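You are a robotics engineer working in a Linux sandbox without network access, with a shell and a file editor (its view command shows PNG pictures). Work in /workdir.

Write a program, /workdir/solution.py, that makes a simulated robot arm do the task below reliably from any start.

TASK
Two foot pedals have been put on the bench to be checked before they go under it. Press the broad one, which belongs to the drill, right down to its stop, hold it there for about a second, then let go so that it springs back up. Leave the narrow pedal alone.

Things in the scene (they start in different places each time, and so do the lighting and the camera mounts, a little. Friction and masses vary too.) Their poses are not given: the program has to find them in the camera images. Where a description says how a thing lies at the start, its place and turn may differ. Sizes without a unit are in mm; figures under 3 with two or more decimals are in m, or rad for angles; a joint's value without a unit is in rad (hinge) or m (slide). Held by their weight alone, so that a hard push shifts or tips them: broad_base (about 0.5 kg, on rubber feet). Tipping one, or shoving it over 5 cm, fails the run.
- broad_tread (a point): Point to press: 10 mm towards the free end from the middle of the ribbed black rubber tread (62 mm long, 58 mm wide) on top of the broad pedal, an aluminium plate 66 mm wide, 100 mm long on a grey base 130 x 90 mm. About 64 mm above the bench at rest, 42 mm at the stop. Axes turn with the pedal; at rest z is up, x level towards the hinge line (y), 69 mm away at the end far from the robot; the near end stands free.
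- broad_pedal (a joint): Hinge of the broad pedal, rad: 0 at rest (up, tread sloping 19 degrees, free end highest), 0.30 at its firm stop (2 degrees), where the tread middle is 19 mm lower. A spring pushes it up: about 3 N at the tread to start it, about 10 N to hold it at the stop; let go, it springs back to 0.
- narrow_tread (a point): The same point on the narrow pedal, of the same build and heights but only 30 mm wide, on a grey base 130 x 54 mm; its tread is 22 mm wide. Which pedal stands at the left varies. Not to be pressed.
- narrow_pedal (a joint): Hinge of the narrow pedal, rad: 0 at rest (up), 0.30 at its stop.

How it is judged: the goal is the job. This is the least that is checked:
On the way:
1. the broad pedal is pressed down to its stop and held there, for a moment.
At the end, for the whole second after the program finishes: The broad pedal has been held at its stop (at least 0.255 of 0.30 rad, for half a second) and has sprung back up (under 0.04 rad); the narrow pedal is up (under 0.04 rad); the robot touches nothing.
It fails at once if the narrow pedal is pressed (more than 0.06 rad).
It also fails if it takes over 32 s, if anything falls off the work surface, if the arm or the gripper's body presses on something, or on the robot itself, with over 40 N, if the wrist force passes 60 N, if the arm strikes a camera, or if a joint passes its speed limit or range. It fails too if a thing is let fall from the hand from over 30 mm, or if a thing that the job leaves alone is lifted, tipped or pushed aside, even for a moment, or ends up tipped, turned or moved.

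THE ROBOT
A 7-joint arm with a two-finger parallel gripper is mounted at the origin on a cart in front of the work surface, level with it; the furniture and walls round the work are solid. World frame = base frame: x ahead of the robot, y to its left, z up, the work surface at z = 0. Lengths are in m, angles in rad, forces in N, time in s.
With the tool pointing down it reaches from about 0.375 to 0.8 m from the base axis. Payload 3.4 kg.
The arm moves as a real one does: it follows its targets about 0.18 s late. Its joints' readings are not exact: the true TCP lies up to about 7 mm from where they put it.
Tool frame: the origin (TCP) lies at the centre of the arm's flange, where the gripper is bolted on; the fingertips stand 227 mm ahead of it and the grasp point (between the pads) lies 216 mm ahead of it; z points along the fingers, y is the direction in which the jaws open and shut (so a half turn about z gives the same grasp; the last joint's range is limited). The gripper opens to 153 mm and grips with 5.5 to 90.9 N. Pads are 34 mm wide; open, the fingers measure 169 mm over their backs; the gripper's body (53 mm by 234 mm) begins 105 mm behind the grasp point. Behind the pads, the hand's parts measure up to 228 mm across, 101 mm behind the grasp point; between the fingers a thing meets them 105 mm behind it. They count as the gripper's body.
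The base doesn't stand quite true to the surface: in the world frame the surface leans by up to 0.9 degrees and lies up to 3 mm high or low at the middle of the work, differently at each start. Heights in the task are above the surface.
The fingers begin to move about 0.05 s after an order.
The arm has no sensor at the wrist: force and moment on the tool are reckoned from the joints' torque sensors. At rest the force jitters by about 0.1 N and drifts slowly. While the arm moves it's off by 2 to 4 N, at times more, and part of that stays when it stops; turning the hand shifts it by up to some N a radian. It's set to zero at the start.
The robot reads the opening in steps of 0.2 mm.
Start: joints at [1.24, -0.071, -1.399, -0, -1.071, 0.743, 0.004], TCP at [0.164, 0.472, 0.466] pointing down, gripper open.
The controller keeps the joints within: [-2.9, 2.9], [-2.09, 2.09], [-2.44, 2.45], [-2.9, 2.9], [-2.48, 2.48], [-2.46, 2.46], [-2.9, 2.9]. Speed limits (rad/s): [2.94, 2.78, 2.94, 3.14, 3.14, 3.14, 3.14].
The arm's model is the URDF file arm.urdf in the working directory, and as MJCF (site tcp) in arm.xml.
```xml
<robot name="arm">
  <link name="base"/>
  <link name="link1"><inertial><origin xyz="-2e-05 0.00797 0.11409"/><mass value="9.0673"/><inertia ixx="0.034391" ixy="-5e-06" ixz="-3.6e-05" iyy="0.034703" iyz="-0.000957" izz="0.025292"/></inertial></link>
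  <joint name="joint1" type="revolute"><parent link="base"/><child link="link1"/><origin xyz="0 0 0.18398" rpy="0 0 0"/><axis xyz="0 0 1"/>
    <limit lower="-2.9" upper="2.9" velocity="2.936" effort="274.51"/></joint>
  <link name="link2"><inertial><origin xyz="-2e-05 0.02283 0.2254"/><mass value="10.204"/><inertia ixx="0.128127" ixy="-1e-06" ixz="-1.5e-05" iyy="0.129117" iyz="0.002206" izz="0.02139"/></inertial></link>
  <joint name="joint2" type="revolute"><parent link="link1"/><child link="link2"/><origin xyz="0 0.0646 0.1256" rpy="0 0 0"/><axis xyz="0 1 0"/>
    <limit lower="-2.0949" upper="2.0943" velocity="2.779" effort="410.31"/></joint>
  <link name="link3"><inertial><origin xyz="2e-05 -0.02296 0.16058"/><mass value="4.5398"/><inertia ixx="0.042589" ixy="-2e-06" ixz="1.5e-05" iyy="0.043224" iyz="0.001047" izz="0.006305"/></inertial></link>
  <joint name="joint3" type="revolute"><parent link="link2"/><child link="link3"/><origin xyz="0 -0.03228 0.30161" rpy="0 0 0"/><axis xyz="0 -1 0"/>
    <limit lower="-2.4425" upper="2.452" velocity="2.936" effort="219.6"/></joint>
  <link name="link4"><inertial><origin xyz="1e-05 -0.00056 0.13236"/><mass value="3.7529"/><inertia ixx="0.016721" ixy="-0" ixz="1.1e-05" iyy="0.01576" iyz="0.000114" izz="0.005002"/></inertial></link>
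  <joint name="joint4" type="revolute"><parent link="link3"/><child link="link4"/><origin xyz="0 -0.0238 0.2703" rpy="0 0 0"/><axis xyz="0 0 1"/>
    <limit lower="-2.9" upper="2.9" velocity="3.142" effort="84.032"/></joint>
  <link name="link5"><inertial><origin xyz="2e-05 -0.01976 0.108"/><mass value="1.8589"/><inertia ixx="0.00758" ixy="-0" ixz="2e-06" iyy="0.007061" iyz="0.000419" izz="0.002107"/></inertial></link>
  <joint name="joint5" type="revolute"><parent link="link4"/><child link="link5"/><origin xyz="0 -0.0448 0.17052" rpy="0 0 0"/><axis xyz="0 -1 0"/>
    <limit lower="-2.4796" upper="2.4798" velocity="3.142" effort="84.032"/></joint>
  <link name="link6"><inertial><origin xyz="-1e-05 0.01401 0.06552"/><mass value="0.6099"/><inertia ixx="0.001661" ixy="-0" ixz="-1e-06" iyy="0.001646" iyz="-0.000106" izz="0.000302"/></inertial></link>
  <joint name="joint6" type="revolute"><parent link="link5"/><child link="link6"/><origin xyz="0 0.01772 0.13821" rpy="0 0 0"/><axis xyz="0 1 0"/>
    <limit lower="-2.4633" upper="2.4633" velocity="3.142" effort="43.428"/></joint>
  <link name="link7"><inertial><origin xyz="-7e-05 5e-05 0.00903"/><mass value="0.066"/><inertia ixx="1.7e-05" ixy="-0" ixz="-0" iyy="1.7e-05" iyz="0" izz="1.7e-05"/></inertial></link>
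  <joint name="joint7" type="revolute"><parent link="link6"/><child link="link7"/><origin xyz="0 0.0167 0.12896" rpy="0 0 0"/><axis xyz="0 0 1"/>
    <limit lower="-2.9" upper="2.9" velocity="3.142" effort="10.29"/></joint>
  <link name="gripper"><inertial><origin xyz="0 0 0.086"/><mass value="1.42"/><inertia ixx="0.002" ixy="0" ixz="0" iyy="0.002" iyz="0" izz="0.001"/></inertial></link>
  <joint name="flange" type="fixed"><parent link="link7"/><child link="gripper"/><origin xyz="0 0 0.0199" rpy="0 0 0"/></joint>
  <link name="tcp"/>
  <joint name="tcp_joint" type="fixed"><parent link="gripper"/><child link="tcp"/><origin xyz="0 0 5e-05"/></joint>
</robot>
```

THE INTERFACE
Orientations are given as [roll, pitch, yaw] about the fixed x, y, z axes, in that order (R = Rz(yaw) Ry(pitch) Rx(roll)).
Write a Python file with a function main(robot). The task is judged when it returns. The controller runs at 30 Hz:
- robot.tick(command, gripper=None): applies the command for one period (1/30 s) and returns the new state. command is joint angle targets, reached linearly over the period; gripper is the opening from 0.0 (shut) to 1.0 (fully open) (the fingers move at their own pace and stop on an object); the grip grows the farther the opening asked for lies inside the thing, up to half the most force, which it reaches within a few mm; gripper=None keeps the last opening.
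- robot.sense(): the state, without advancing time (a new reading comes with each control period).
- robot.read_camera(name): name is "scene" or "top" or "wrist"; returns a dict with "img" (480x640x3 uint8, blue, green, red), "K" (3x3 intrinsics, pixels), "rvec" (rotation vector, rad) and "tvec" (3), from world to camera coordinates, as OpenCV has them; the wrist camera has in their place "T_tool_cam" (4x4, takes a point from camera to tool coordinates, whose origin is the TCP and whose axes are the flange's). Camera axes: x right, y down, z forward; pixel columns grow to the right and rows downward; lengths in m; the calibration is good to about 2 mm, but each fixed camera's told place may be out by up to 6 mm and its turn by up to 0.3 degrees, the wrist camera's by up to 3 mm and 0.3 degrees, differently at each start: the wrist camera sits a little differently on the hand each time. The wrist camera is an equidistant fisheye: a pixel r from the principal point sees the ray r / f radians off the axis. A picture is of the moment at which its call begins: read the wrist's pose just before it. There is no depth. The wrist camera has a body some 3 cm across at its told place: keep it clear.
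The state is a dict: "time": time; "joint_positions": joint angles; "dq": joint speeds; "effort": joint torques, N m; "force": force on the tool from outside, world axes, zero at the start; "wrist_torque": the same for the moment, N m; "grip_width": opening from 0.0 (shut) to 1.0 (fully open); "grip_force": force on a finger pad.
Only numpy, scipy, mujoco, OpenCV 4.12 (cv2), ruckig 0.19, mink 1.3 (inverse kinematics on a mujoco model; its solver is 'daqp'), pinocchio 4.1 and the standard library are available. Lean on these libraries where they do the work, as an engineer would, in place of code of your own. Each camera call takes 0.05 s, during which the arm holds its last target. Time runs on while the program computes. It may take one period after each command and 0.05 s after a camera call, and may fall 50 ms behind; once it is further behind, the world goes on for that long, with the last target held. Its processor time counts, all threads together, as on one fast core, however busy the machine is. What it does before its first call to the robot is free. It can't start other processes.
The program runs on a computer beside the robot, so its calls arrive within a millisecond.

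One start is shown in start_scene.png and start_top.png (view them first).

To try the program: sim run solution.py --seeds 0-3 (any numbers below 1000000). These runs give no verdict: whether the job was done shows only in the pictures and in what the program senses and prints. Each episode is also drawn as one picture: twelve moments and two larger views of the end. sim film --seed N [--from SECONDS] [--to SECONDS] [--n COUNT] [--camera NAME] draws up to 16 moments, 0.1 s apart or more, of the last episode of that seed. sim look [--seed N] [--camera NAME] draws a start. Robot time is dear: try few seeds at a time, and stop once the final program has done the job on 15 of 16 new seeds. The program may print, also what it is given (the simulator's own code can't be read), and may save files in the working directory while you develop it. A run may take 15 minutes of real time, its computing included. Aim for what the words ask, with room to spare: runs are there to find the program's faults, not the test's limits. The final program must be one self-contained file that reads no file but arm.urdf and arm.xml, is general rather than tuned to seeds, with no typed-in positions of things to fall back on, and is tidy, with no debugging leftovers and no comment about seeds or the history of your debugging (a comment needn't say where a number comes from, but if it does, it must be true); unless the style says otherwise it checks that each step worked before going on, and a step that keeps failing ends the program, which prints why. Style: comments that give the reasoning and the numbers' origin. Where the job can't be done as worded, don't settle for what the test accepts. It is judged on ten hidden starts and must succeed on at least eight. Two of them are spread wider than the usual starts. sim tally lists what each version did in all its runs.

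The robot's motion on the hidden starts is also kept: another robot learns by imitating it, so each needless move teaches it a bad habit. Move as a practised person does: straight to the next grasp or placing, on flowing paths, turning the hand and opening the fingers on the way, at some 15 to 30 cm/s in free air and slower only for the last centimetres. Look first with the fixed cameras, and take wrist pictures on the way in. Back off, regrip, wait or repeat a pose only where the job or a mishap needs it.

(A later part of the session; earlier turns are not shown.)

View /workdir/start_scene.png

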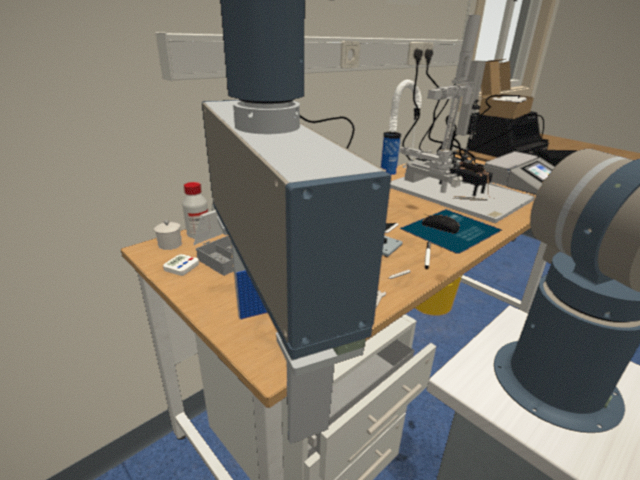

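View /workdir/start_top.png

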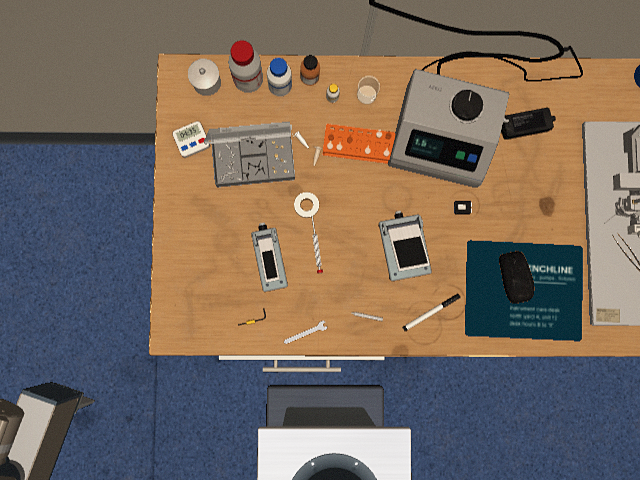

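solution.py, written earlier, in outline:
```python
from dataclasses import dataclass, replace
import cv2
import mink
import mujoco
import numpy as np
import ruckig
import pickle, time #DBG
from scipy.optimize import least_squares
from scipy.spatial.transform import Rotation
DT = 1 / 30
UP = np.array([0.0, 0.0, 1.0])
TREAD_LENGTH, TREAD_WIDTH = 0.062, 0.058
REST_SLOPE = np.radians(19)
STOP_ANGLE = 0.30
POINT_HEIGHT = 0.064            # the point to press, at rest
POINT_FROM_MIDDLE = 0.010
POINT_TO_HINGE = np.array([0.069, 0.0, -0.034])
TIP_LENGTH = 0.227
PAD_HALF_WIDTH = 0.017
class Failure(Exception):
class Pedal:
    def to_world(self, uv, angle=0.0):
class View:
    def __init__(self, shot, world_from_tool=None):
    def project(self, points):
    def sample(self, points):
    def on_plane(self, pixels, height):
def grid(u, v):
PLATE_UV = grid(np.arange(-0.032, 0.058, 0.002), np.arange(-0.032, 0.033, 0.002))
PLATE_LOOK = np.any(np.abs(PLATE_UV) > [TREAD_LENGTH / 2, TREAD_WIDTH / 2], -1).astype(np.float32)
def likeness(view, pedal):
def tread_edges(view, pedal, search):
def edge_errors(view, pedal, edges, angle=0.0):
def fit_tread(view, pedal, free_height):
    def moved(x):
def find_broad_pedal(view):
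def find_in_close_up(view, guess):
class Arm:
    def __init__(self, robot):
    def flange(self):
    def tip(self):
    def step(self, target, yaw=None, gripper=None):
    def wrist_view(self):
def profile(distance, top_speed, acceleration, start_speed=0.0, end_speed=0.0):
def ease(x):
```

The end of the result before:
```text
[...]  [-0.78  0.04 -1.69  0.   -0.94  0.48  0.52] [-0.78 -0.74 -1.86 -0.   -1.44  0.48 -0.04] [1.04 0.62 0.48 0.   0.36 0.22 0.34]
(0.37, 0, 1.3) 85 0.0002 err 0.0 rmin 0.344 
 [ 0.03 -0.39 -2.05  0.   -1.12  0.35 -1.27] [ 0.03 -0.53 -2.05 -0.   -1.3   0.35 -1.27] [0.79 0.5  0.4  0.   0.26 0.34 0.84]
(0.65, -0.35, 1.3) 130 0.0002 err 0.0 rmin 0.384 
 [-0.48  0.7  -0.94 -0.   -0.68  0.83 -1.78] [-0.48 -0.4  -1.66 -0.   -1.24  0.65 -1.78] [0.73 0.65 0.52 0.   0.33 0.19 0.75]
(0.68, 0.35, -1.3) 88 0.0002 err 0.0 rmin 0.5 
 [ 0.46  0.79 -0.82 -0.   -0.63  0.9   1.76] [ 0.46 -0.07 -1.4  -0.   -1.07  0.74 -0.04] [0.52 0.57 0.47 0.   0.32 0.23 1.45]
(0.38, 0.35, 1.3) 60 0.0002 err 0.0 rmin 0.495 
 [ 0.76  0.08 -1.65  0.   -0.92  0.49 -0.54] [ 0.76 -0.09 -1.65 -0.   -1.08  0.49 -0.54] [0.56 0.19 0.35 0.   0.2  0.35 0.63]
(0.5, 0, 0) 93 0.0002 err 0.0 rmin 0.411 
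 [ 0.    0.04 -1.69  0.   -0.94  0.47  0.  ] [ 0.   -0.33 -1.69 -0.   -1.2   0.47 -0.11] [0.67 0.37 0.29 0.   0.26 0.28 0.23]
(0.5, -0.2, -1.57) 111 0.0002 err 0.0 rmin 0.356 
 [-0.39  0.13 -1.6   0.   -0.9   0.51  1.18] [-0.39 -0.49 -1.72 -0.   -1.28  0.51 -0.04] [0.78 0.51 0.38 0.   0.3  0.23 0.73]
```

```bash
cd /workdir; sim run exp.py --seeds 1-2; ls data pics run 2>/dev/null
```

```text
seed 1: ran (12.63 s)
  peaks (forces smoothed over 0.04 s; joint_speed as a share of its limit): {'wrist_N': 20.57, 'joint_speed': 0.24}
  printed:
    DBG top [0.97, 0.97, 0.89, 0.89, 0.88, 0.88, 0.84, 0.84] 1.0 0.9827653169631958
    DBG wrist 0.7600056 0.6666666666666666 [ 0.00537044 -0.00655322  0.00233668] -0.0045415116351736895
    DBG wrist 0.97877026 1.0 [ 0.00601236 -0.00765949  0.00028164] -0.002107569075119109
    DBG wrist 0.95692265 0.875 [ 0.00598554 -0.00751642  0.00064751] -0.0001861932156508317
    DBG wrist 0.9131292 0.6666666666666666 [ 0.00599352 -0.00728897  0.00085966] -0.003093589145115816
    DBG wrist 0.92831546 0.75 [ 0.00592493 -0.00643413  0.00527007] -0.004653113594266234
seed 2: ran (13.27 s)
  peaks (forces smoothed over 0.04 s; joint_speed as a share of its limit): {'wrist_N': 25.75, 'joint_speed': 0.38}
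  printed:
    DBG top [0.98, 0.98, 0.96, 0.86, 0.84, 0.84, 0.84, 0.83] 1.0 0.9844078421592712
    DBG wrist 0.9627612 1.0 [-0.0030929  -0.00456116 -0.00234679] -0.014667930392049111
    DBG wrist 0.969305 1.0 [-0.00411784 -0.00222535 -0.0022509 ] -0.009558521781946105
    DBG wrist 0.97984815 1.0 [-0.00461726 -0.0005804  -0.00177823] -0.0054048220378913325
    DBG wrist 0.94538325 0.8541666666666666 [-0.00488048  0.00034801 -0.00069612] -0.0035788225640647764
    DBG wrist 0.9101614 0.6666666666666666 [-0.00265733 -0.00045769  0.01388521] 0.0059545229535234445
seed 1 drawn, picture: /workdir/pics/film_6_1.png
seed 2 drawn, picture: /workdir/pics/film_6_2.png
2 run
data:
e_-0.029.pkl
e_0.312.pkl
p_1799225284966837917.pkl
p_1799225285038049643.pkl
p_1799225285126031228.pkl
p_1799225285249088140.pkl

pics:
film_6_1.png
film_6_2.png
look_1.png
look_2.png
look_3.png
look_4.png
look_5.png
look_6.png
look_7.png
```

```bash
cd /workdir; cat > a.py <<'E'
import pickle,glob,cv2,numpy as np
np.set_printoptions(precision=1,suppress=True,linewidth=200)
for k,f in enumerate(sorted(glob.glob('data/e_*'))):
    d=pickle.load(open(f,'rb')); print(f,d['p'], [round(s[2],2) for s in d['shots']])
    for i,(s,tg,tip,q) in enumerate(d['log']):
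        if i%(3 if tg[2]<0.1 else 6)==0: print(f"{s['time']:.2f}",tg*1000,(tip-tg)*1000,s['force'],f"{s['grip_width']:.2f} {s['grip_force']:.1f}")
    I=[s[0]['img'] for s in d['shots']]; I=[I[0],I[1],I[2],I[4],I[5],I[6]]
    cv2.imwrite(f'w{k}.png',np.vstack([np.hstack(I[i:i+2]) for i in (0,2,4)]))
E
python3 a.py
```

View /workdir/w0.png

View /workdir/pics/film_6_1.png

```text
data/e_-0.029.pkl (array([ 0.5, -0. ,  0.1]), np.float64(1.1273492489168644)) [2.02, 2.3, 2.52, 2.73, 3.75, 9.3, 11.28]
0.08 [164.1 471.8 238.1] [-0.  0. -0.] [-0.1  0.  -0.1] 1.00 0.0
0.28 [168.2 465.7 238.1] [-4.   5.7 -0.2] [-0.2  2.6 -0.5] 1.00 0.0
0.48 [184.9 441.2 238.1] [-14.3  20.8  -0.2] [ 0.7  3.9 -0.2] 0.99 0.0
0.68 [213.5 399.3 238. ] [-23.6  34.7   0. ] [-0.9  2.5 -0.7] 0.94 0.0
0.88 [244.9 353.2 237.7] [-26.   38.4   0.4] [-0.   2.8 -0.6] 0.83 0.0
1.08 [276.3 307.2 236.8] [-26.2  38.7   0.9] [0.4 1.3 1.2] 0.68 0.0
1.28 [307.6 261.1 235.2] [-26.2  38.8   1.6] [-0.2  2.1  1.1] 0.50 0.0
1.48 [339.  215.1 232.3] [-26.3  38.9   2.7] [-0.1  1.3  2. ] 0.32 0.0
1.68 [370.2 169.2 227.5] [-26.8  38.6   4.4] [-1.1  1.5 -0.9] 0.16 0.0
1.88 [401.3 123.6 219.7] [-27.3  38.3   6.8] [0.5 1.6 1.1] 0.05 0.0
2.13 [431.8  78.8 207. ] [-20.5  27.6   8.6] [-0.8  1.7 -0.6] 0.00 0.0
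2.38 [460.7  36.4 185.6] [-18.   24.7  14.3] [ 0.3  2.8 -0.6] 0.00 0.0
2.63 [484.1   2.1 149.5] [-14.7  19.5  24.7] [-0.8  1.4  1. ] 0.00 0.0
2.88 [493.8 -12.2 108.3] [-6.3  8.  26.5] [-1.3 -0.1  0.5] 0.00 0.0
2.98 [494.8 -13.6  94.6] [-4.   4.6 24.3] [-0.3  0.5  0.3] 0.00 0.0
3.08 [495.  -13.9  86.7] [-2.1  2.2 17.5] [-0.8  0.5  0.4] 0.00 0.0
3.18 [495.  -14.   84.2] [-1.9  1.1  8.5] [-0.4  0.7  0.2] 0.00 0.0
3.28 [495. -14.  84.] [-1.7  0.6  2.5] [0.1 1.1 0.5] 0.00 0.0
3.38 [495. -14.  84.] [-0.4  0.5  1.2] [-1.6  1.3  1.4] 0.00 0.0
3.48 [495. -14.  84.] [0.5 0.3 1.3] [-0.1  1.8  1.3] 0.00 0.0
3.58 [495. -14.  84.] [0.8 0.2 1.2] [ 0.6  2.7 -0. ] 0.00 0.0
3.68 [495. -14.  84.] [0.7 0.1 1. ] [ 0.6  2.4 -0.5] 0.00 0.0
3.83 [495.1 -14.1  84. ] [0.3 0.1 0.4] [-0.3  3.3 -1.9] 0.00 0.0
3.93 [496.1 -15.1  84. ] [-0.8  1.1  0.1] [0.2 2.9 0.3] 0.00 0.0
4.03 [497.7 -16.9  84.1] [-2.3  2.4 -0.4] [-1.5  3.1 -0.3] 0.00 0.0
4.13 [499.5 -18.8  84.2] [-3.   3.  -0.7] [ 0.   1.2 -0.6] 0.00 0.0
4.23 [500.7 -20.1  84.3] [-2.4  2.6 -0.4] [-0.3  1.1 -1.1] 0.00 0.0
4.33 [501.  -20.4  84.3] [-0.9  1.2 -0.1] [-1.9  2.  -0.4] 0.00 0.0
4.43 [501.  -20.4  84.3] [-0.1  0.3 -0. ] [-1.7  1.1 -1.7] 0.00 0.0
4.53 [501.  -20.4  84.3] [-0.1  0.  -0.1] [-1.5  0.7 -1.9] 0.00 0.0
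4.63 [501.  -20.4  84.3] [-0.1  0.  -0.1] [-1.4  0.9 -1.5] 0.00 0.0
4.73 [501.  -20.4  81.3] [-0.   0.   2.9] [-1.5  1.1 -1.5] 0.00 0.0
4.83 [501.  -20.4  78.3] [0.3 0.  5.3] [-0.5  1.4  1.3] 0.00 0.0
4.93 [501.  -20.4  75.3] [0.5 0.  5.7] [-0.7  0.5  0.4] 0.00 0.0
5.03 [501.  -20.4  72.3] [-0.1  0.   5.1] [0.7 1.1 2.3] 0.00 0.0
5.13 [501.  -20.4  69.3] [-0.4  0.1  4.8] [1.4 1.6 2.3] 0.00 0.0
5.23 [500.5 -21.6  66.4] [0.3 1.2 4.7] [0.6 3.3 1.7] 0.00 0.0
5.33 [499.9 -22.7  63.5] [0.8 1.8 4.9] [-0.   2.   1.6] 0.00 0.0
5.43 [499.5 -23.7  60.6] [0.8 1.8 5.1] [-0.8  0.5  4.3] 0.00 1.5
5.53 [499.  -24.6  57.6] [0.9 1.7 5.4] [1.  3.8 4.7] 0.00 1.9
5.63 [499.  -24.7  57.1] [0.5 0.9 3. ] [-1.   2.4  5.9] 0.00 2.3
5.73 [498.9 -24.9  56.6] [0.2 0.5 1.4] [0.2 3.5 7.1] 0.00 2.6
5.83 [498.9 -25.   56.1] [0.2 0.5 1.1] [0.4 2.8 6.5] 0.00 2.7
5.93 [498.8 -25.1  55.6] [0.2 0.5 1.2] [-0.9  4.   6.7] 0.00 2.7
6.03 [498.7 -25.3  55.1] [0.3 0.5 1.2] [-1.3  3.3  7.2] 0.00 2.8
6.13 [498.7 -25.4  54.5] [0.3 0.5 1.2] [-1.   4.1  6.3] 0.00 2.9
6.23 [498.6 -25.5  54. ] [0.2 0.5 1.2] [-1.7  4.5  6.7] 0.00 3.0
6.33 [498.6 -25.6  53.5] [0.3 0.5 1.3] [-2.5  5.1  6.6] 0.00 3.0
6.43 [498.5 -25.7  53. ] [0.2 0.5 1.3] [-2.   5.1  6.7] 0.00 3.1
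6.53 [498.5 -25.8  52.5] [0.2 0.5 1.3] [-0.2  4.3  6.9] 0.00 3.2
6.63 [498.4 -25.9  52. ] [0.3 0.5 1.3] [0.9 4.9 7.4] 0.00 3.3
6.73 [498.4 -26.   51.5] [0.3 0.5 1.3] [-0.1  4.7  7.7] 0.00 3.3
6.83 [498.3 -26.1  51. ] [0.3 0.5 1.3] [0.1 5.5 8. ] 0.00 3.4
6.93 [498.3 -26.2  50.5] [0.3 0.5 1.4] [1.2 5.4 7.8] 0.00 3.5
7.03 [498.2 -26.3  49.9] [0.3 0.5 1.4] [1.5 4.5 8.1] 0.00 3.6
7.13 [498.2 -26.4  49.4] [0.3 0.5 1.4] [-0.1  3.8  9. ] 0.00 3.7
7.23 [498.1 -26.5  48.9] [0.3 0.5 1.4] [-0.2  3.7  8.7] 0.00 3.7
7.33 [498.1 -26.6  48.4] [0.3 0.6 1.4] [-1.2  4.1  9.2] 0.00 3.8
7.43 [498.1 -26.7  47.9] [0.3 0.6 1.4] [-1.5  3.9  9.1] 0.00 3.9
7.53 [498.  -26.7  47.4] [0.3 0.6 1.4] [-2.1  4.5  9.3] 0.00 4.0
7.63 [498.  -26.8  46.8] [0.3 0.6 1.5] [-0.3  4.4  9.2] 0.00 4.1
7.73 [498.  -26.9  46.3] [0.3 0.6 1.5] [ 0.1  4.6 10.2] 0.00 4.1
7.83 [497.9 -26.9  45.8] [0.3 0.6 1.5] [-0.2  4.4 10.4] 0.00 4.2
7.93 [497.9 -27.   45.3] [0.3 0.6 1.5] [-0.1  3.6 10.3] 0.00 4.3
8.03 [497.9 -27.1  44.8] [0.3 0.6 1.6] [ 0.5  3.6 11.3] 0.00 4.4
8.13 [497.8 -27.1  44.2] [0.2 0.6 1.6] [ 0.3  4.6 11.8] 0.00 4.5
8.23 [497.8 -27.2  43.7] [0.3 0.6 1.7] [-0.3  5.9 14.8] 0.00 6.5
8.33 [497.8 -27.2  43.4] [0.3 0.6 1.9] [-1.4  5.3 18.1] 0.00 7.9
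8.43 [497.8 -27.2  43.4] [0.3 0.6 1.8] [-2.6  5.8 20.5] 0.00 9.4
8.53 [497.8 -27.2  43.4] [0.3 0.6 1.7] [-3.1  5.7 21.6] 0.00 9.7
8.63 [497.8 -27.2  43.4] [0.3 0.6 1.7] [-3.3  5.9 21.9] 0.00 9.8
8.73 [497.8 -27.2  43.4] [0.4 0.6 1.7] [-3.2  5.8 21.8] 0.00 9.8
8.83 [497.8 -27.2  43.4] [0.3 0.6 1.7] [-3.5  5.9 22. ] 0.00 9.8
8.93 [497.8 -27.2  43.4] [0.3 0.6 1.7] [-3.5  5.8 21.9] 0.00 9.8
9.03 [497.8 -27.2  43.4] [0.3 0.6 1.7] [-3.3  5.7 22. ] 0.00 9.8
9.13 [497.8 -27.2  43.4] [0.3 0.6 1.7] [-3.4  5.8 21.9] 0.00 9.9
9.23 [497.8 -27.2  43.4] [0.3 0.6 1.7] [-3.4  5.9 22.1] 0.00 9.9
9.38 [497.9 -27.1  44.8] [0.3 0.5 0.3] [-3.5  5.8 22. ] 0.00 9.9
9.48 [498.1 -26.5  48.9] [ 0.  -0.1 -3.8] [-3.7  5.6 21.4] 0.00 9.6
9.58 [498.5 -25.7  53. ] [-0.4 -0.8 -6.9] [-1.4  7.   9.8] 0.00 4.3
9.68 [499.  -24.7  57.1] [-0.6 -1.4 -8. ] [0.8 5.2 6.8] 0.00 3.7
9.78 [499.5 -23.6  61.1] [-0.8 -1.9 -7.9] [-3.2  2.5  4.9] 0.00 3.1
9.88 [500.2 -22.2  65. ] [-1.  -2.3 -7.8] [-2.1  2.4  2.8] 0.00 2.6
9.98 [500.9 -20.6  68.8] [-1.2 -2.8 -7.7] [-1.4  0.6  1.5] 0.00 2.0
10.08 [501.  -20.4  72.8] [-0.7 -1.6 -7.7] [0.8 0.6 2.1] 0.00 1.4
10.18 [501.  -20.4  76.7] [-0.  -0.5 -7.5] [ 2.4  1.3 -1.3] 0.00 0.0
10.28 [501.  -20.4  81.9] [ 0.  -0.2 -8.5] [ 0.3  0.6 -1. ] 0.00 0.0
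10.38 [501.  -20.4  91.3] [ -0.3  -0.1 -13.3] [-0.2  1.3 -0.7] 0.00 0.0
10.58 [501.  -20.4 122.1] [ -1.1  -0.1 -26.2] [ 0.7  1.9 -2.6] 0.00 0.0
10.78 [501.  -20.4 148.6] [  1.1  -0.1 -20.7] [ 2.8  1.3 -0.4] 0.00 0.0
10.98 [501.  -20.4 155.4] [ 1.9 -0.1 -4.8] [0.6 1.2 0. ] 0.00 0.0
11.18 [501.  -20.4 155.4] [-0.2  0.  -1.2] [ 1.2  0.7 -0.6] 0.00 0.0
data/e_0.312.pkl (array([0.4, 0.3, 0.1]), np.float64(-0.30234259038669187)) [1.15, 1.43, 1.65, 1.87, 2.88, 9.77, 11.92]
0.08 [164.2 472.1 238.6] [-0.  0.  0.] [ 0.1 -0.1 -0.2] 1.00 0.0
0.28 [170.5 468.4 238.6] [-5.9  3.6  0.1] [-0.8  0.2 -0.9] 1.00 0.0
0.48 [195.9 453.6 238.6] [-21.6  12.9   0.2] [-1.4  0.7 -0.7] 0.98 0.0
0.68 [239.5 428.  238. ] [-36.2  21.5   0.5] [-0.7  0.5  0.8] 0.87 0.0
0.88 [287.4 399.9 235.6] [-40.   23.9   2.3] [-0.2  0.6 -0.4] 0.64 0.0
1.08 [335.  372.1 229.1] [-40.4  23.1   6. ] [-1.7 -2.1  0.3] 0.36 0.0
1.33 [381.1 345.1 214. ] [-33.1  18.2  11.8] [-1.3 -0.6 -0.3] 0.11 0.0
1.58 [420.2 322.2 182.7] [-25.3  14.2  23.6] [-2.4 -2.3  0.4] 0.00 0.0
1.83 [441.7 309.6 135.3] [-13.6   7.3  35.7] [-1.5 -2.2 -0.2] 0.00 0.0
2.08 [446.6 306.7  98.5] [-4.6  1.3 26. ] [-2.3 -1.4  1.2] 0.00 0.0
2.18 [446.9 306.5  88.7] [-2.2  1.  20.6] [-1.9 -1.   1.5] 0.00 0.0
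2.28 [446.9 306.5  84.6] [-1.6  0.3 11.7] [-1.2 -1.1  0.3] 0.00 0.0
2.38 [446.9 306.5  84. ] [-1.6 -0.2  4.1] [-0.9 -2.   0.7] 0.00 0.0
2.48 [446.9 306.5  84. ] [-0.8  0.1  1.4] [-1.5 -1.4 -2. ] 0.00 0.0
2.58 [446.9 306.5  84. ] [0.2 0.6 1.3] [-2.2 -0.7 -0.9] 0.00 0.0
2.68 [446.9 306.5  84. ] [0.6 0.7 1.3] [-2.  -1.9  0.7] 0.00 0.0
2.78 [446.9 306.5  84. ] [0.6 0.6 1.2] [-0.9 -1.6  1. ] 0.00 0.0
2.88 [446.9 306.5  84. ] [0.4 0.3 0.7] [-1.9 -1.1 -0.2] 0.00 0.0
3.03 [446.7 306.5  84.9] [ 0.4  0.1 -0.7] [-1.3 -1.9 -0.8] 0.00 0.0
3.13 [446.  306.4  87.1] [ 1.   0.2 -2.9] [-1.4 -1.8 -0.6] 0.00 0.0
3.23 [445.2 306.3  89.8] [ 1.5  0.2 -5. ] [-1.1 -2.1 -0. ] 0.00 0.0
3.33 [444.6 306.2  92. ] [ 1.2 -0.4 -5. ] [-0.2 -1.9 -0.4] 0.00 0.0
3.43 [444.3 306.1  92.9] [ 1.1 -0.3 -2.9] [-1.  -2.1 -1.3] 0.00 0.0
3.53 [444.3 306.1  92.9] [ 0.9  0.1 -0.6] [-1.  -3.1 -0.4] 0.00 0.0
3.63 [444.3 306.1  92.9] [0.6 0.2 0.1] [-0.3 -1.9  0.4] 0.00 0.0
3.73 [444.3 306.1  92.9] [0.3 0.1 0.1] [-0.8 -2.2 -0.2] 0.00 0.0
3.83 [444.3 306.1  90.9] [0.2 0.1 2.1] [-1.2 -1.7  0.5] 0.00 0.0
3.93 [444.3 306.1  87.9] [-0.  -0.   4.9] [-1.2 -1.5  1.2] 0.00 0.0
4.03 [444.3 306.1  84.9] [0.1 0.  6. ] [ 0.3 -2.6 -0.3] 0.00 0.0
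4.13 [444.3 306.1  81.9] [-0.1 -0.1  5.5] [-1.6 -2.1  1.4] 0.00 0.0
4.23 [444.3 306.1  78.9] [-0.4 -0.3  4.9] [-1.5 -0.4  1.9] 0.00 0.0
4.33 [443.5 306.4  76. ] [ 0.5 -0.5  4.7] [ 1.4 -1.5  0.8] 0.00 0.0
4.43 [442.3 306.8  73.1] [ 1.6 -0.6  4.8] [-0.7  0.1  2.3] 0.00 0.0
4.53 [441.2 307.1  70.2] [ 1.8 -0.6  4.9] [-2.1 -1.3  3.4] 0.00 0.0
4.63 [440.2 307.4  67.2] [ 1.6 -0.5  5. ] [-0.4 -1.4  1.4] 0.00 0.0
4.73 [439.8 307.5  65.9] [ 1.  -0.3  3.5] [ 0.6 -1.1  3.8] 0.00 1.3
4.83 [439.7 307.6  65.4] [ 0.4 -0.1  1.8] [-0.4 -1.   4.2] 0.00 1.6
4.93 [439.5 307.6  64.8] [ 0.2 -0.   1.3] [-1.3 -1.4  5. ] 0.00 1.7
5.03 [439.4 307.7  64.3] [ 0.2 -0.   1.3] [-1.7 -0.5  4.3] 0.00 1.8
5.13 [439.3 307.7  63.8] [ 0.2 -0.   1.2] [-2.3 -1.2  5.4] 0.00 1.9
5.23 [439.1 307.8  63.3] [ 0.2 -0.   1.1] [-3.3 -1.   6.6] 0.00 2.0
5.33 [439.  307.8  62.8] [ 0.2 -0.   1. ] [-3.7 -0.4  6.6] 0.00 2.1
5.43 [438.9 307.8  62.3] [0.1 0.  1. ] [-4.6  0.6  7.7] 0.00 2.2
5.53 [438.8 307.9  61.8] [0.1 0.  1. ] [-5.   0.5  7.1] 0.00 2.3
5.63 [438.7 307.9  61.3] [0.1 0.  1. ] [-4.8  0.3  7.4] 0.00 2.4
5.73 [438.5 307.9  60.8] [0.1 0.1 1. ] [-4.1 -0.4  8.1] 0.00 2.5
5.83 [438.4 308.   60.3] [0.  0.1 1.1] [-4.7 -0.2  9. ] 0.00 2.5
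5.93 [438.3 308.   59.8] [0.  0.1 1.1] [-5.5  0.7  8.6] 0.00 2.6
6.03 [438.2 308.   59.2] [-0.   0.1  1.1] [-4.7  1.3  8.1] 0.00 2.7
6.13 [438.1 308.1  58.7] [-0.   0.1  1.1] [-4.6  1.2  8.2] 0.00 2.8
6.23 [438.  308.1  58.2] [-0.1  0.1  1.1] [-3.4  0.9  8.2] 0.00 2.9
6.33 [437.9 308.1  57.7] [-0.1  0.1  1.1] [-2.5 -0.6  7.4] 0.00 2.9
6.43 [437.9 308.2  57.2] [-0.1  0.2  1.1] [-4.1  0.2  7.8] 0.00 3.0
6.53 [437.8 308.2  56.7] [-0.1  0.2  1.1] [-5.2 -0.2  7.9] 0.00 3.1
6.63 [437.7 308.2  56.1] [-0.2  0.2  1.2] [-6.1  0.8  8.2] 0.00 3.2
6.73 [437.6 308.2  55.6] [-0.2  0.2  1.2] [-4.7  0.8  7.3] 0.00 3.3
6.83 [437.5 308.3  55.1] [-0.2  0.2  1.2] [-4.5  0.6  8.6] 0.00 3.3
6.93 [437.5 308.3  54.6] [-0.3  0.2  1.2] [-5.   1.5  8.5] 0.00 3.4
7.03 [437.4 308.3  54.1] [-0.3  0.3  1.2] [-5.8  1.   9.6] 0.00 3.5
7.13 [437.3 308.3  53.6] [-0.3  0.3  1.2] [-6.   1.3  9.5] 0.00 3.6
7.23 [437.3 308.3  53. ] [-0.4  0.3  1.2] [-7.6  1.2  9.7] 0.00 3.7
7.33 [437.2 308.4  52.5] [-0.4  0.3  1.3] [-7.4  2.   9. ] 0.00 3.7
7.43 [437.2 308.4  52. ] [-0.4  0.4  1.3] [-6.4  2.5  9.8] 0.00 3.8
7.53 [437.1 308.4  51.5] [-0.5  0.4  1.3] [-6.9  1.5  9.3] 0.00 3.9
7.63 [437.1 308.4  50.9] [-0.5  0.4  1.3] [-7.5  1.6  9.4] 0.00 4.0
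7.73 [437.  308.4  50.4] [-0.6  0.4  1.3] [-6.7  1.5  8.8] 0.00 4.1
7.83 [437.  308.4  49.9] [-0.6  0.4  1.3] [-6.7  1.8  9.2] 0.00 4.2
7.93 [436.9 308.4  49.4] [-0.6  0.5  1.3] [-6.8  0.9  9.6] 0.00 4.3
8.03 [436.9 308.5  48.9] [-0.7  0.5  1.3] [-6.2  1.3 10. ] 0.00 4.3
8.13 [436.9 308.5  48.3] [-0.7  0.5  1.3] [-7.1  2.1 11.3] 0.00 4.4
8.23 [436.9 308.5  47.8] [-0.8  0.5  1.3] [-7.9  2.  10.8] 0.00 4.5
8.33 [436.8 308.5  47.3] [-0.8  0.6  1.4] [-7.2  1.8 10.1] 0.00 4.6
8.43 [436.8 308.5  46.8] [-0.8  0.6  1.4] [-6.2  1.7 10.5] 0.00 4.8
8.53 [436.8 308.5  46.2] [-0.9  0.6  1.4] [-6.9  1.6 10.9] 0.00 4.9
8.63 [436.8 308.5  45.7] [-0.9  0.6  1.5] [-8.   0.3 15.9] 0.00 7.5
8.73 [436.8 308.5  45.2] [-0.9  0.7  2. ] [-8.5  0.1 17.7] 0.00 8.6
8.83 [436.8 308.5  45. ] [-0.9  0.6  2. ] [-8.8 -0.9 22.5] 0.00 10.7
8.93 [436.8 308.5  45. ] [-0.9  0.7  1.9] [-8.6 -0.8 24. ] 0.00 11.6
9.03 [436.8 308.5  45. ] [-0.9  0.7  1.9] [-9.2 -0.9 24.1] 0.00 11.8
9.13 [436.8 308.5  45. ] [-0.9  0.7  1.9] [-9.1 -0.9 24.5] 0.00 11.9
9.23 [436.8 308.5  45. ] [-0.9  0.7  1.9] [-9.1 -1.  24.6] 0.00 11.9
9.33 [436.8 308.5  45. ] [-0.9  0.7  1.9] [-9.2 -1.  24.5] 0.00 11.9
9.43 [436.8 308.5  45. ] [-0.9  0.7  1.9] [-9.2 -0.8 24.7] 0.00 11.9
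9.53 [436.8 308.5  45. ] [-0.9  0.7  1.9] [-9.2 -1.1 24.8] 0.00 11.9
9.63 [436.8 308.5  45. ] [-0.9  0.7  1.9] [-9.2 -1.  24.8] 0.00 11.9
9.73 [436.8 308.5  45. ] [-0.9  0.7  1.9] [-9.4 -1.1 24.7] 0.00 11.9
9.88 [436.9 308.5  47.8] [-1.   0.7 -0.9] [-9.2 -0.9 24.6] 0.00 11.9
9.98 [437.2 308.4  52. ] [-1.3  0.8 -4.9] [-8.2 -1.5 19.9] 0.00 9.7
10.08 [437.7 308.2  56.1] [-1.7  1.  -7.6] [-4.3 -1.   7.3] 0.00 4.4
10.18 [438.4 308.   60.3] [-2.1  1.  -8.4] [-4.8 -2.6  6.3] 0.00 3.8
10.28 [439.4 307.7  64.3] [-2.3  1.1 -8.3] [-4.1 -2.   4.7] 0.00 3.1
10.38 [440.6 307.3  68.4] [-2.4  1.1 -8.2] [-3.9 -2.3  4.3] 0.00 2.5
10.48 [441.9 306.9  72.3] [-2.8  1.1 -8.2] [-3.8 -2.7  0.9] 0.00 1.9
10.58 [443.5 306.4  76.1] [-3.   1.1 -7.9] [-2.  -2.7  1.1] 0.00 1.2
10.68 [444.3 306.1  80.1] [-1.8  1.  -7.5] [-0.8  0.1 -1.6] 0.00 0.0
10.78 [444.3 306.1  84.1] [-0.4  0.5 -7.3] [-2.  -1.4 -2.2] 0.00 0.0
10.88 [444.3 306.1  88.5] [ 0.   0.2 -7.6] [-2.2 -2.2 -2.9] 0.00 0.0
10.98 [444.3 306.1  96.2] [ -0.1  -0.  -11. ] [-1.2 -2.5 -1.4] 0.00 0.0
11.18 [444.3 306.1 125.2] [ -1.   -0.6 -24.9] [-2.2 -2.1 -2.1] 0.00 0.0
11.38 [444.3 306.1 154.2] [  0.6   0.4 -23. ] [-2.1 -2.1 -1.7] 0.00 0.0
11.58 [444.3 306.1 163.9] [ 1.6  1.1 -6.8] [-1.  -0.5 -2.5] 0.00 0.0
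11.78 [444.3 306.1 164.1] [ 0.1  0.  -1.2] [ 0.9 -1.8  0.3] 0.00 0.0
```

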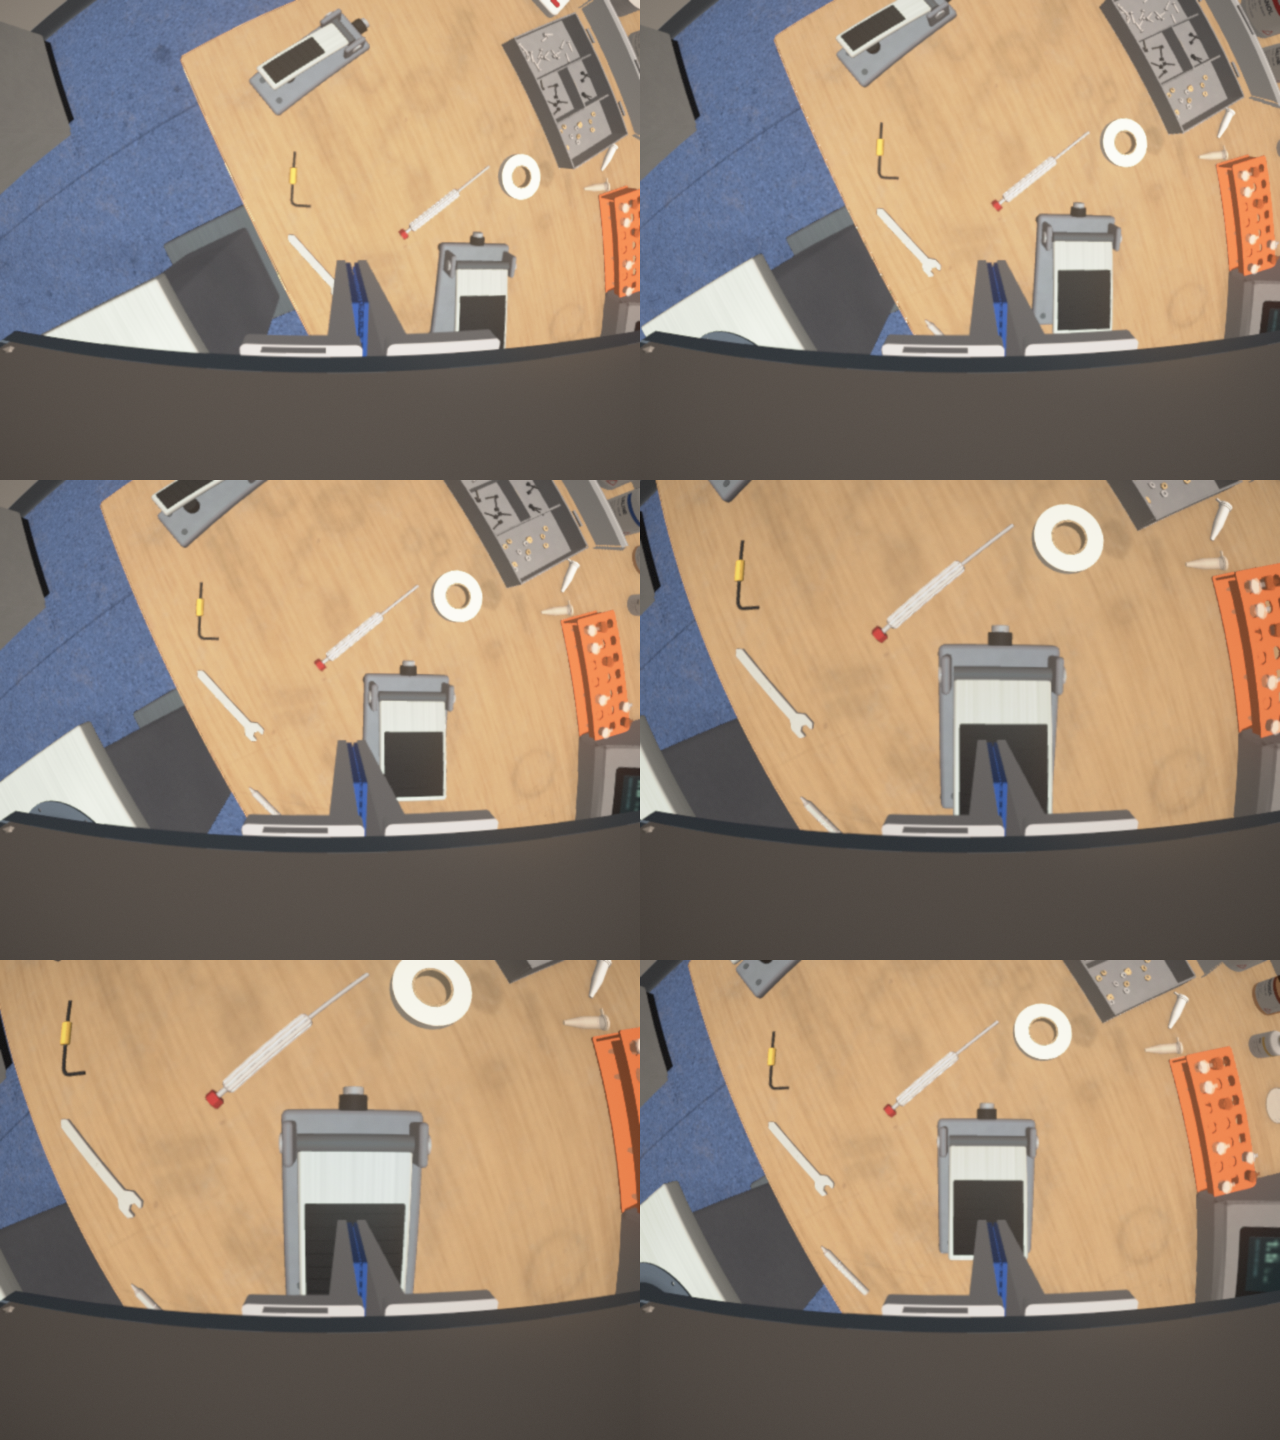

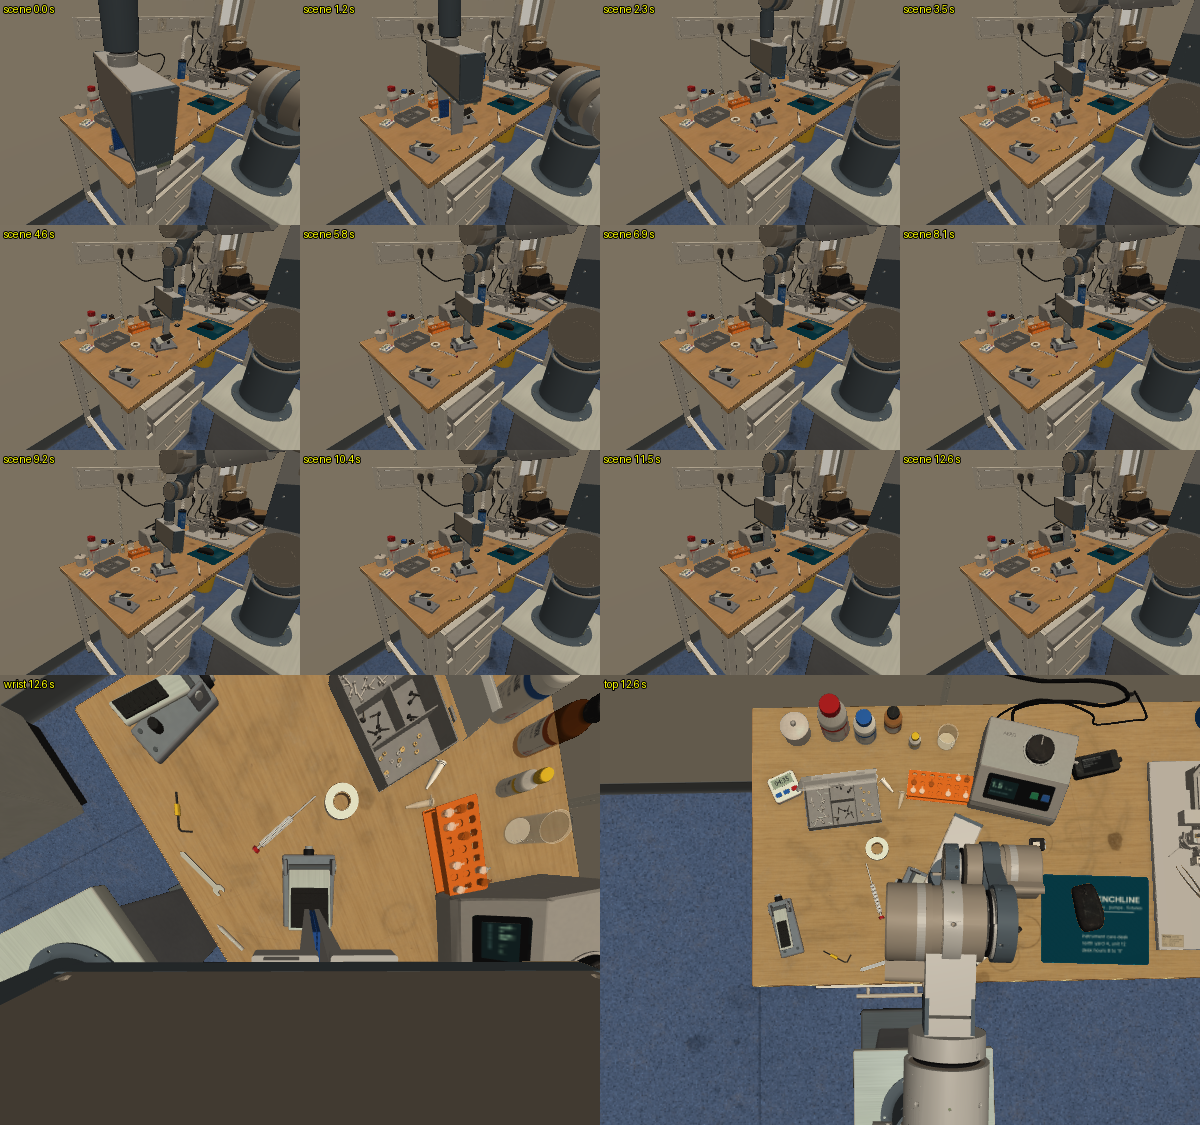

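```bash
cd /workdir; cat > b.py <<'E'
import pickle,glob
from solution import *
np.set_printoptions(precision=4,suppress=True,linewidth=200)
for f in sorted(glob.glob('data/e_*')):
    d=pickle.load(open(f,'rb')); L=d['log']
    g=np.array([l[0]['grip_force'] for l in L]); i=np.argmax(g>0); j=len(g)-np.argmax(g[::-1]>0)
    for k in list(range(i-3,i+5))+list(range(j-3,j+2)): print(round(L[k][0]['time'],2),L[k][2][2].round(4),round(g[k],2),L[k][0]['force'][2].round(1))
    p0=Pedal(*d['p0'])
    for gam in (1,2.2):
      for sh,fl,t in d['shots'][:4]+d['shots'][-1:]:
        t0=time.process_time()
        v=View(sh,fl); v.grey=(v.grey/255)**gam*255
        print(gam,round(fl[2,3]-.227,3),end=' '); find_in_close_up(v,p0); print('   ',round(time.process_time()-t0,3))
E
python3 b.py
```

```text
5.27 0.0702 0.0 1.1
5.3 0.0693 0.0 1.7
5.33 0.0684 0.0 1.6
5.37 0.0675 1.2 4.7
5.4 0.0666 1.33 5.5
5.43 0.0657 1.47 4.3
5.47 0.0648 1.6 4.7
5.5 0.0639 1.75 4.2
10.08 0.0651 1.35 2.1
10.12 0.0665 1.12 1.2
10.15 0.0679 0.04 0.1
10.18 0.0693 0.0 -1.3
10.22 0.0707 0.0 -2.9
1 0.221 DBG wrist 0.7600056 0.6666666666666666 [ 0.0054 -0.0066  0.0023] -0.0045415116351736895
    0.013
1 0.207 DBG wrist 0.97877026 1.0 [ 0.006  -0.0077  0.0003] -0.002107569075119109
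    0.007
1 0.188 DBG wrist 0.95692265 0.875 [ 0.006  -0.0075  0.0006] -0.0001861932156508317
    0.008
1 0.161 DBG wrist 0.9131292 0.6666666666666666 [ 0.006  -0.0073  0.0009] -0.003093589145115816
    0.006
1 0.154 DBG wrist 0.9504612 0.8125 [ 0.006  -0.0071  0.0014] -0.006197824496290583
    0.007
2.2 0.221 DBG wrist 0.7530675 0.6666666666666666 [ 0.004  -0.0028  0.0087] -0.004397600854959549
    0.01
2.2 0.207 DBG wrist 0.96931654 1.0 [ 0.0055 -0.0055  0.0046] -0.0021909084553499714
    0.008
2.2 0.188 DBG wrist 0.9431215 0.875 [ 0.0058 -0.006   0.0041] -0.00014006725608561865
    0.008
2.2 0.161 DBG wrist 0.90332294 0.6666666666666666 [ 0.006  -0.0064  0.0033] -0.0027338483646059952
    0.008
2.2 0.154 DBG wrist 0.9496347 0.8125 [ 0.0062 -0.0063  0.004 ] -0.0056960517873212435
    0.008
4.6 0.0732 0.0 1.3
4.63 0.0722 0.0 1.4
4.67 0.0712 0.0 1.0
4.7 0.0703 1.02 2.8
4.73 0.0693 1.27 3.8
4.77 0.0685 1.4 2.4
4.8 0.0677 1.5 3.4
4.83 0.0672 1.58 4.2
10.55 0.0668 1.46 2.1
10.58 0.0682 1.24 1.1
10.62 0.0696 1.01 0.3
10.65 0.0711 0.0 -0.9
10.68 0.0725 0.0 -1.6
1 0.233 DBG wrist 0.9627612 1.0 [-0.0031 -0.0046 -0.0023] -0.014667930392049111
    0.008
1 0.22 DBG wrist 0.969305 1.0 [-0.0041 -0.0022 -0.0023] -0.009558521781946105
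    0.008
1 0.199 DBG wrist 0.97984815 1.0 [-0.0046 -0.0006 -0.0018] -0.0054048220378913325
    0.006
1 0.165 DBG wrist 0.94538325 0.8541666666666666 [-0.0049  0.0003 -0.0007] -0.0035788225640647764
    0.007
1 0.163 DBG wrist 0.9306981 0.8333333333333334 [-0.005   0.0007  0.0008] 0.0005708157316376417
    0.007
2.2 0.233 DBG wrist 0.9570722 1.0 [-0.0046 -0.0019  0.0061] -0.01468591823087545
    0.008
2.2 0.22 DBG wrist 0.970528 1.0 [-0.004  -0.0012  0.0032] -0.009696107097815376
    0.007
2.2 0.199 DBG wrist 0.9760122 1.0 [-0.004  -0.0003  0.0028] -0.00564310551844921
    0.007
2.2 0.165 DBG wrist 0.9480046 0.8333333333333334 [-0.004   0.0003  0.0029] -0.0022860439773893515
    0.008
2.2 0.163 DBG wrist 0.93501145 0.8333333333333334 [-0.004   0.0005  0.0043] 0.0015977837274349094
    0.008
```

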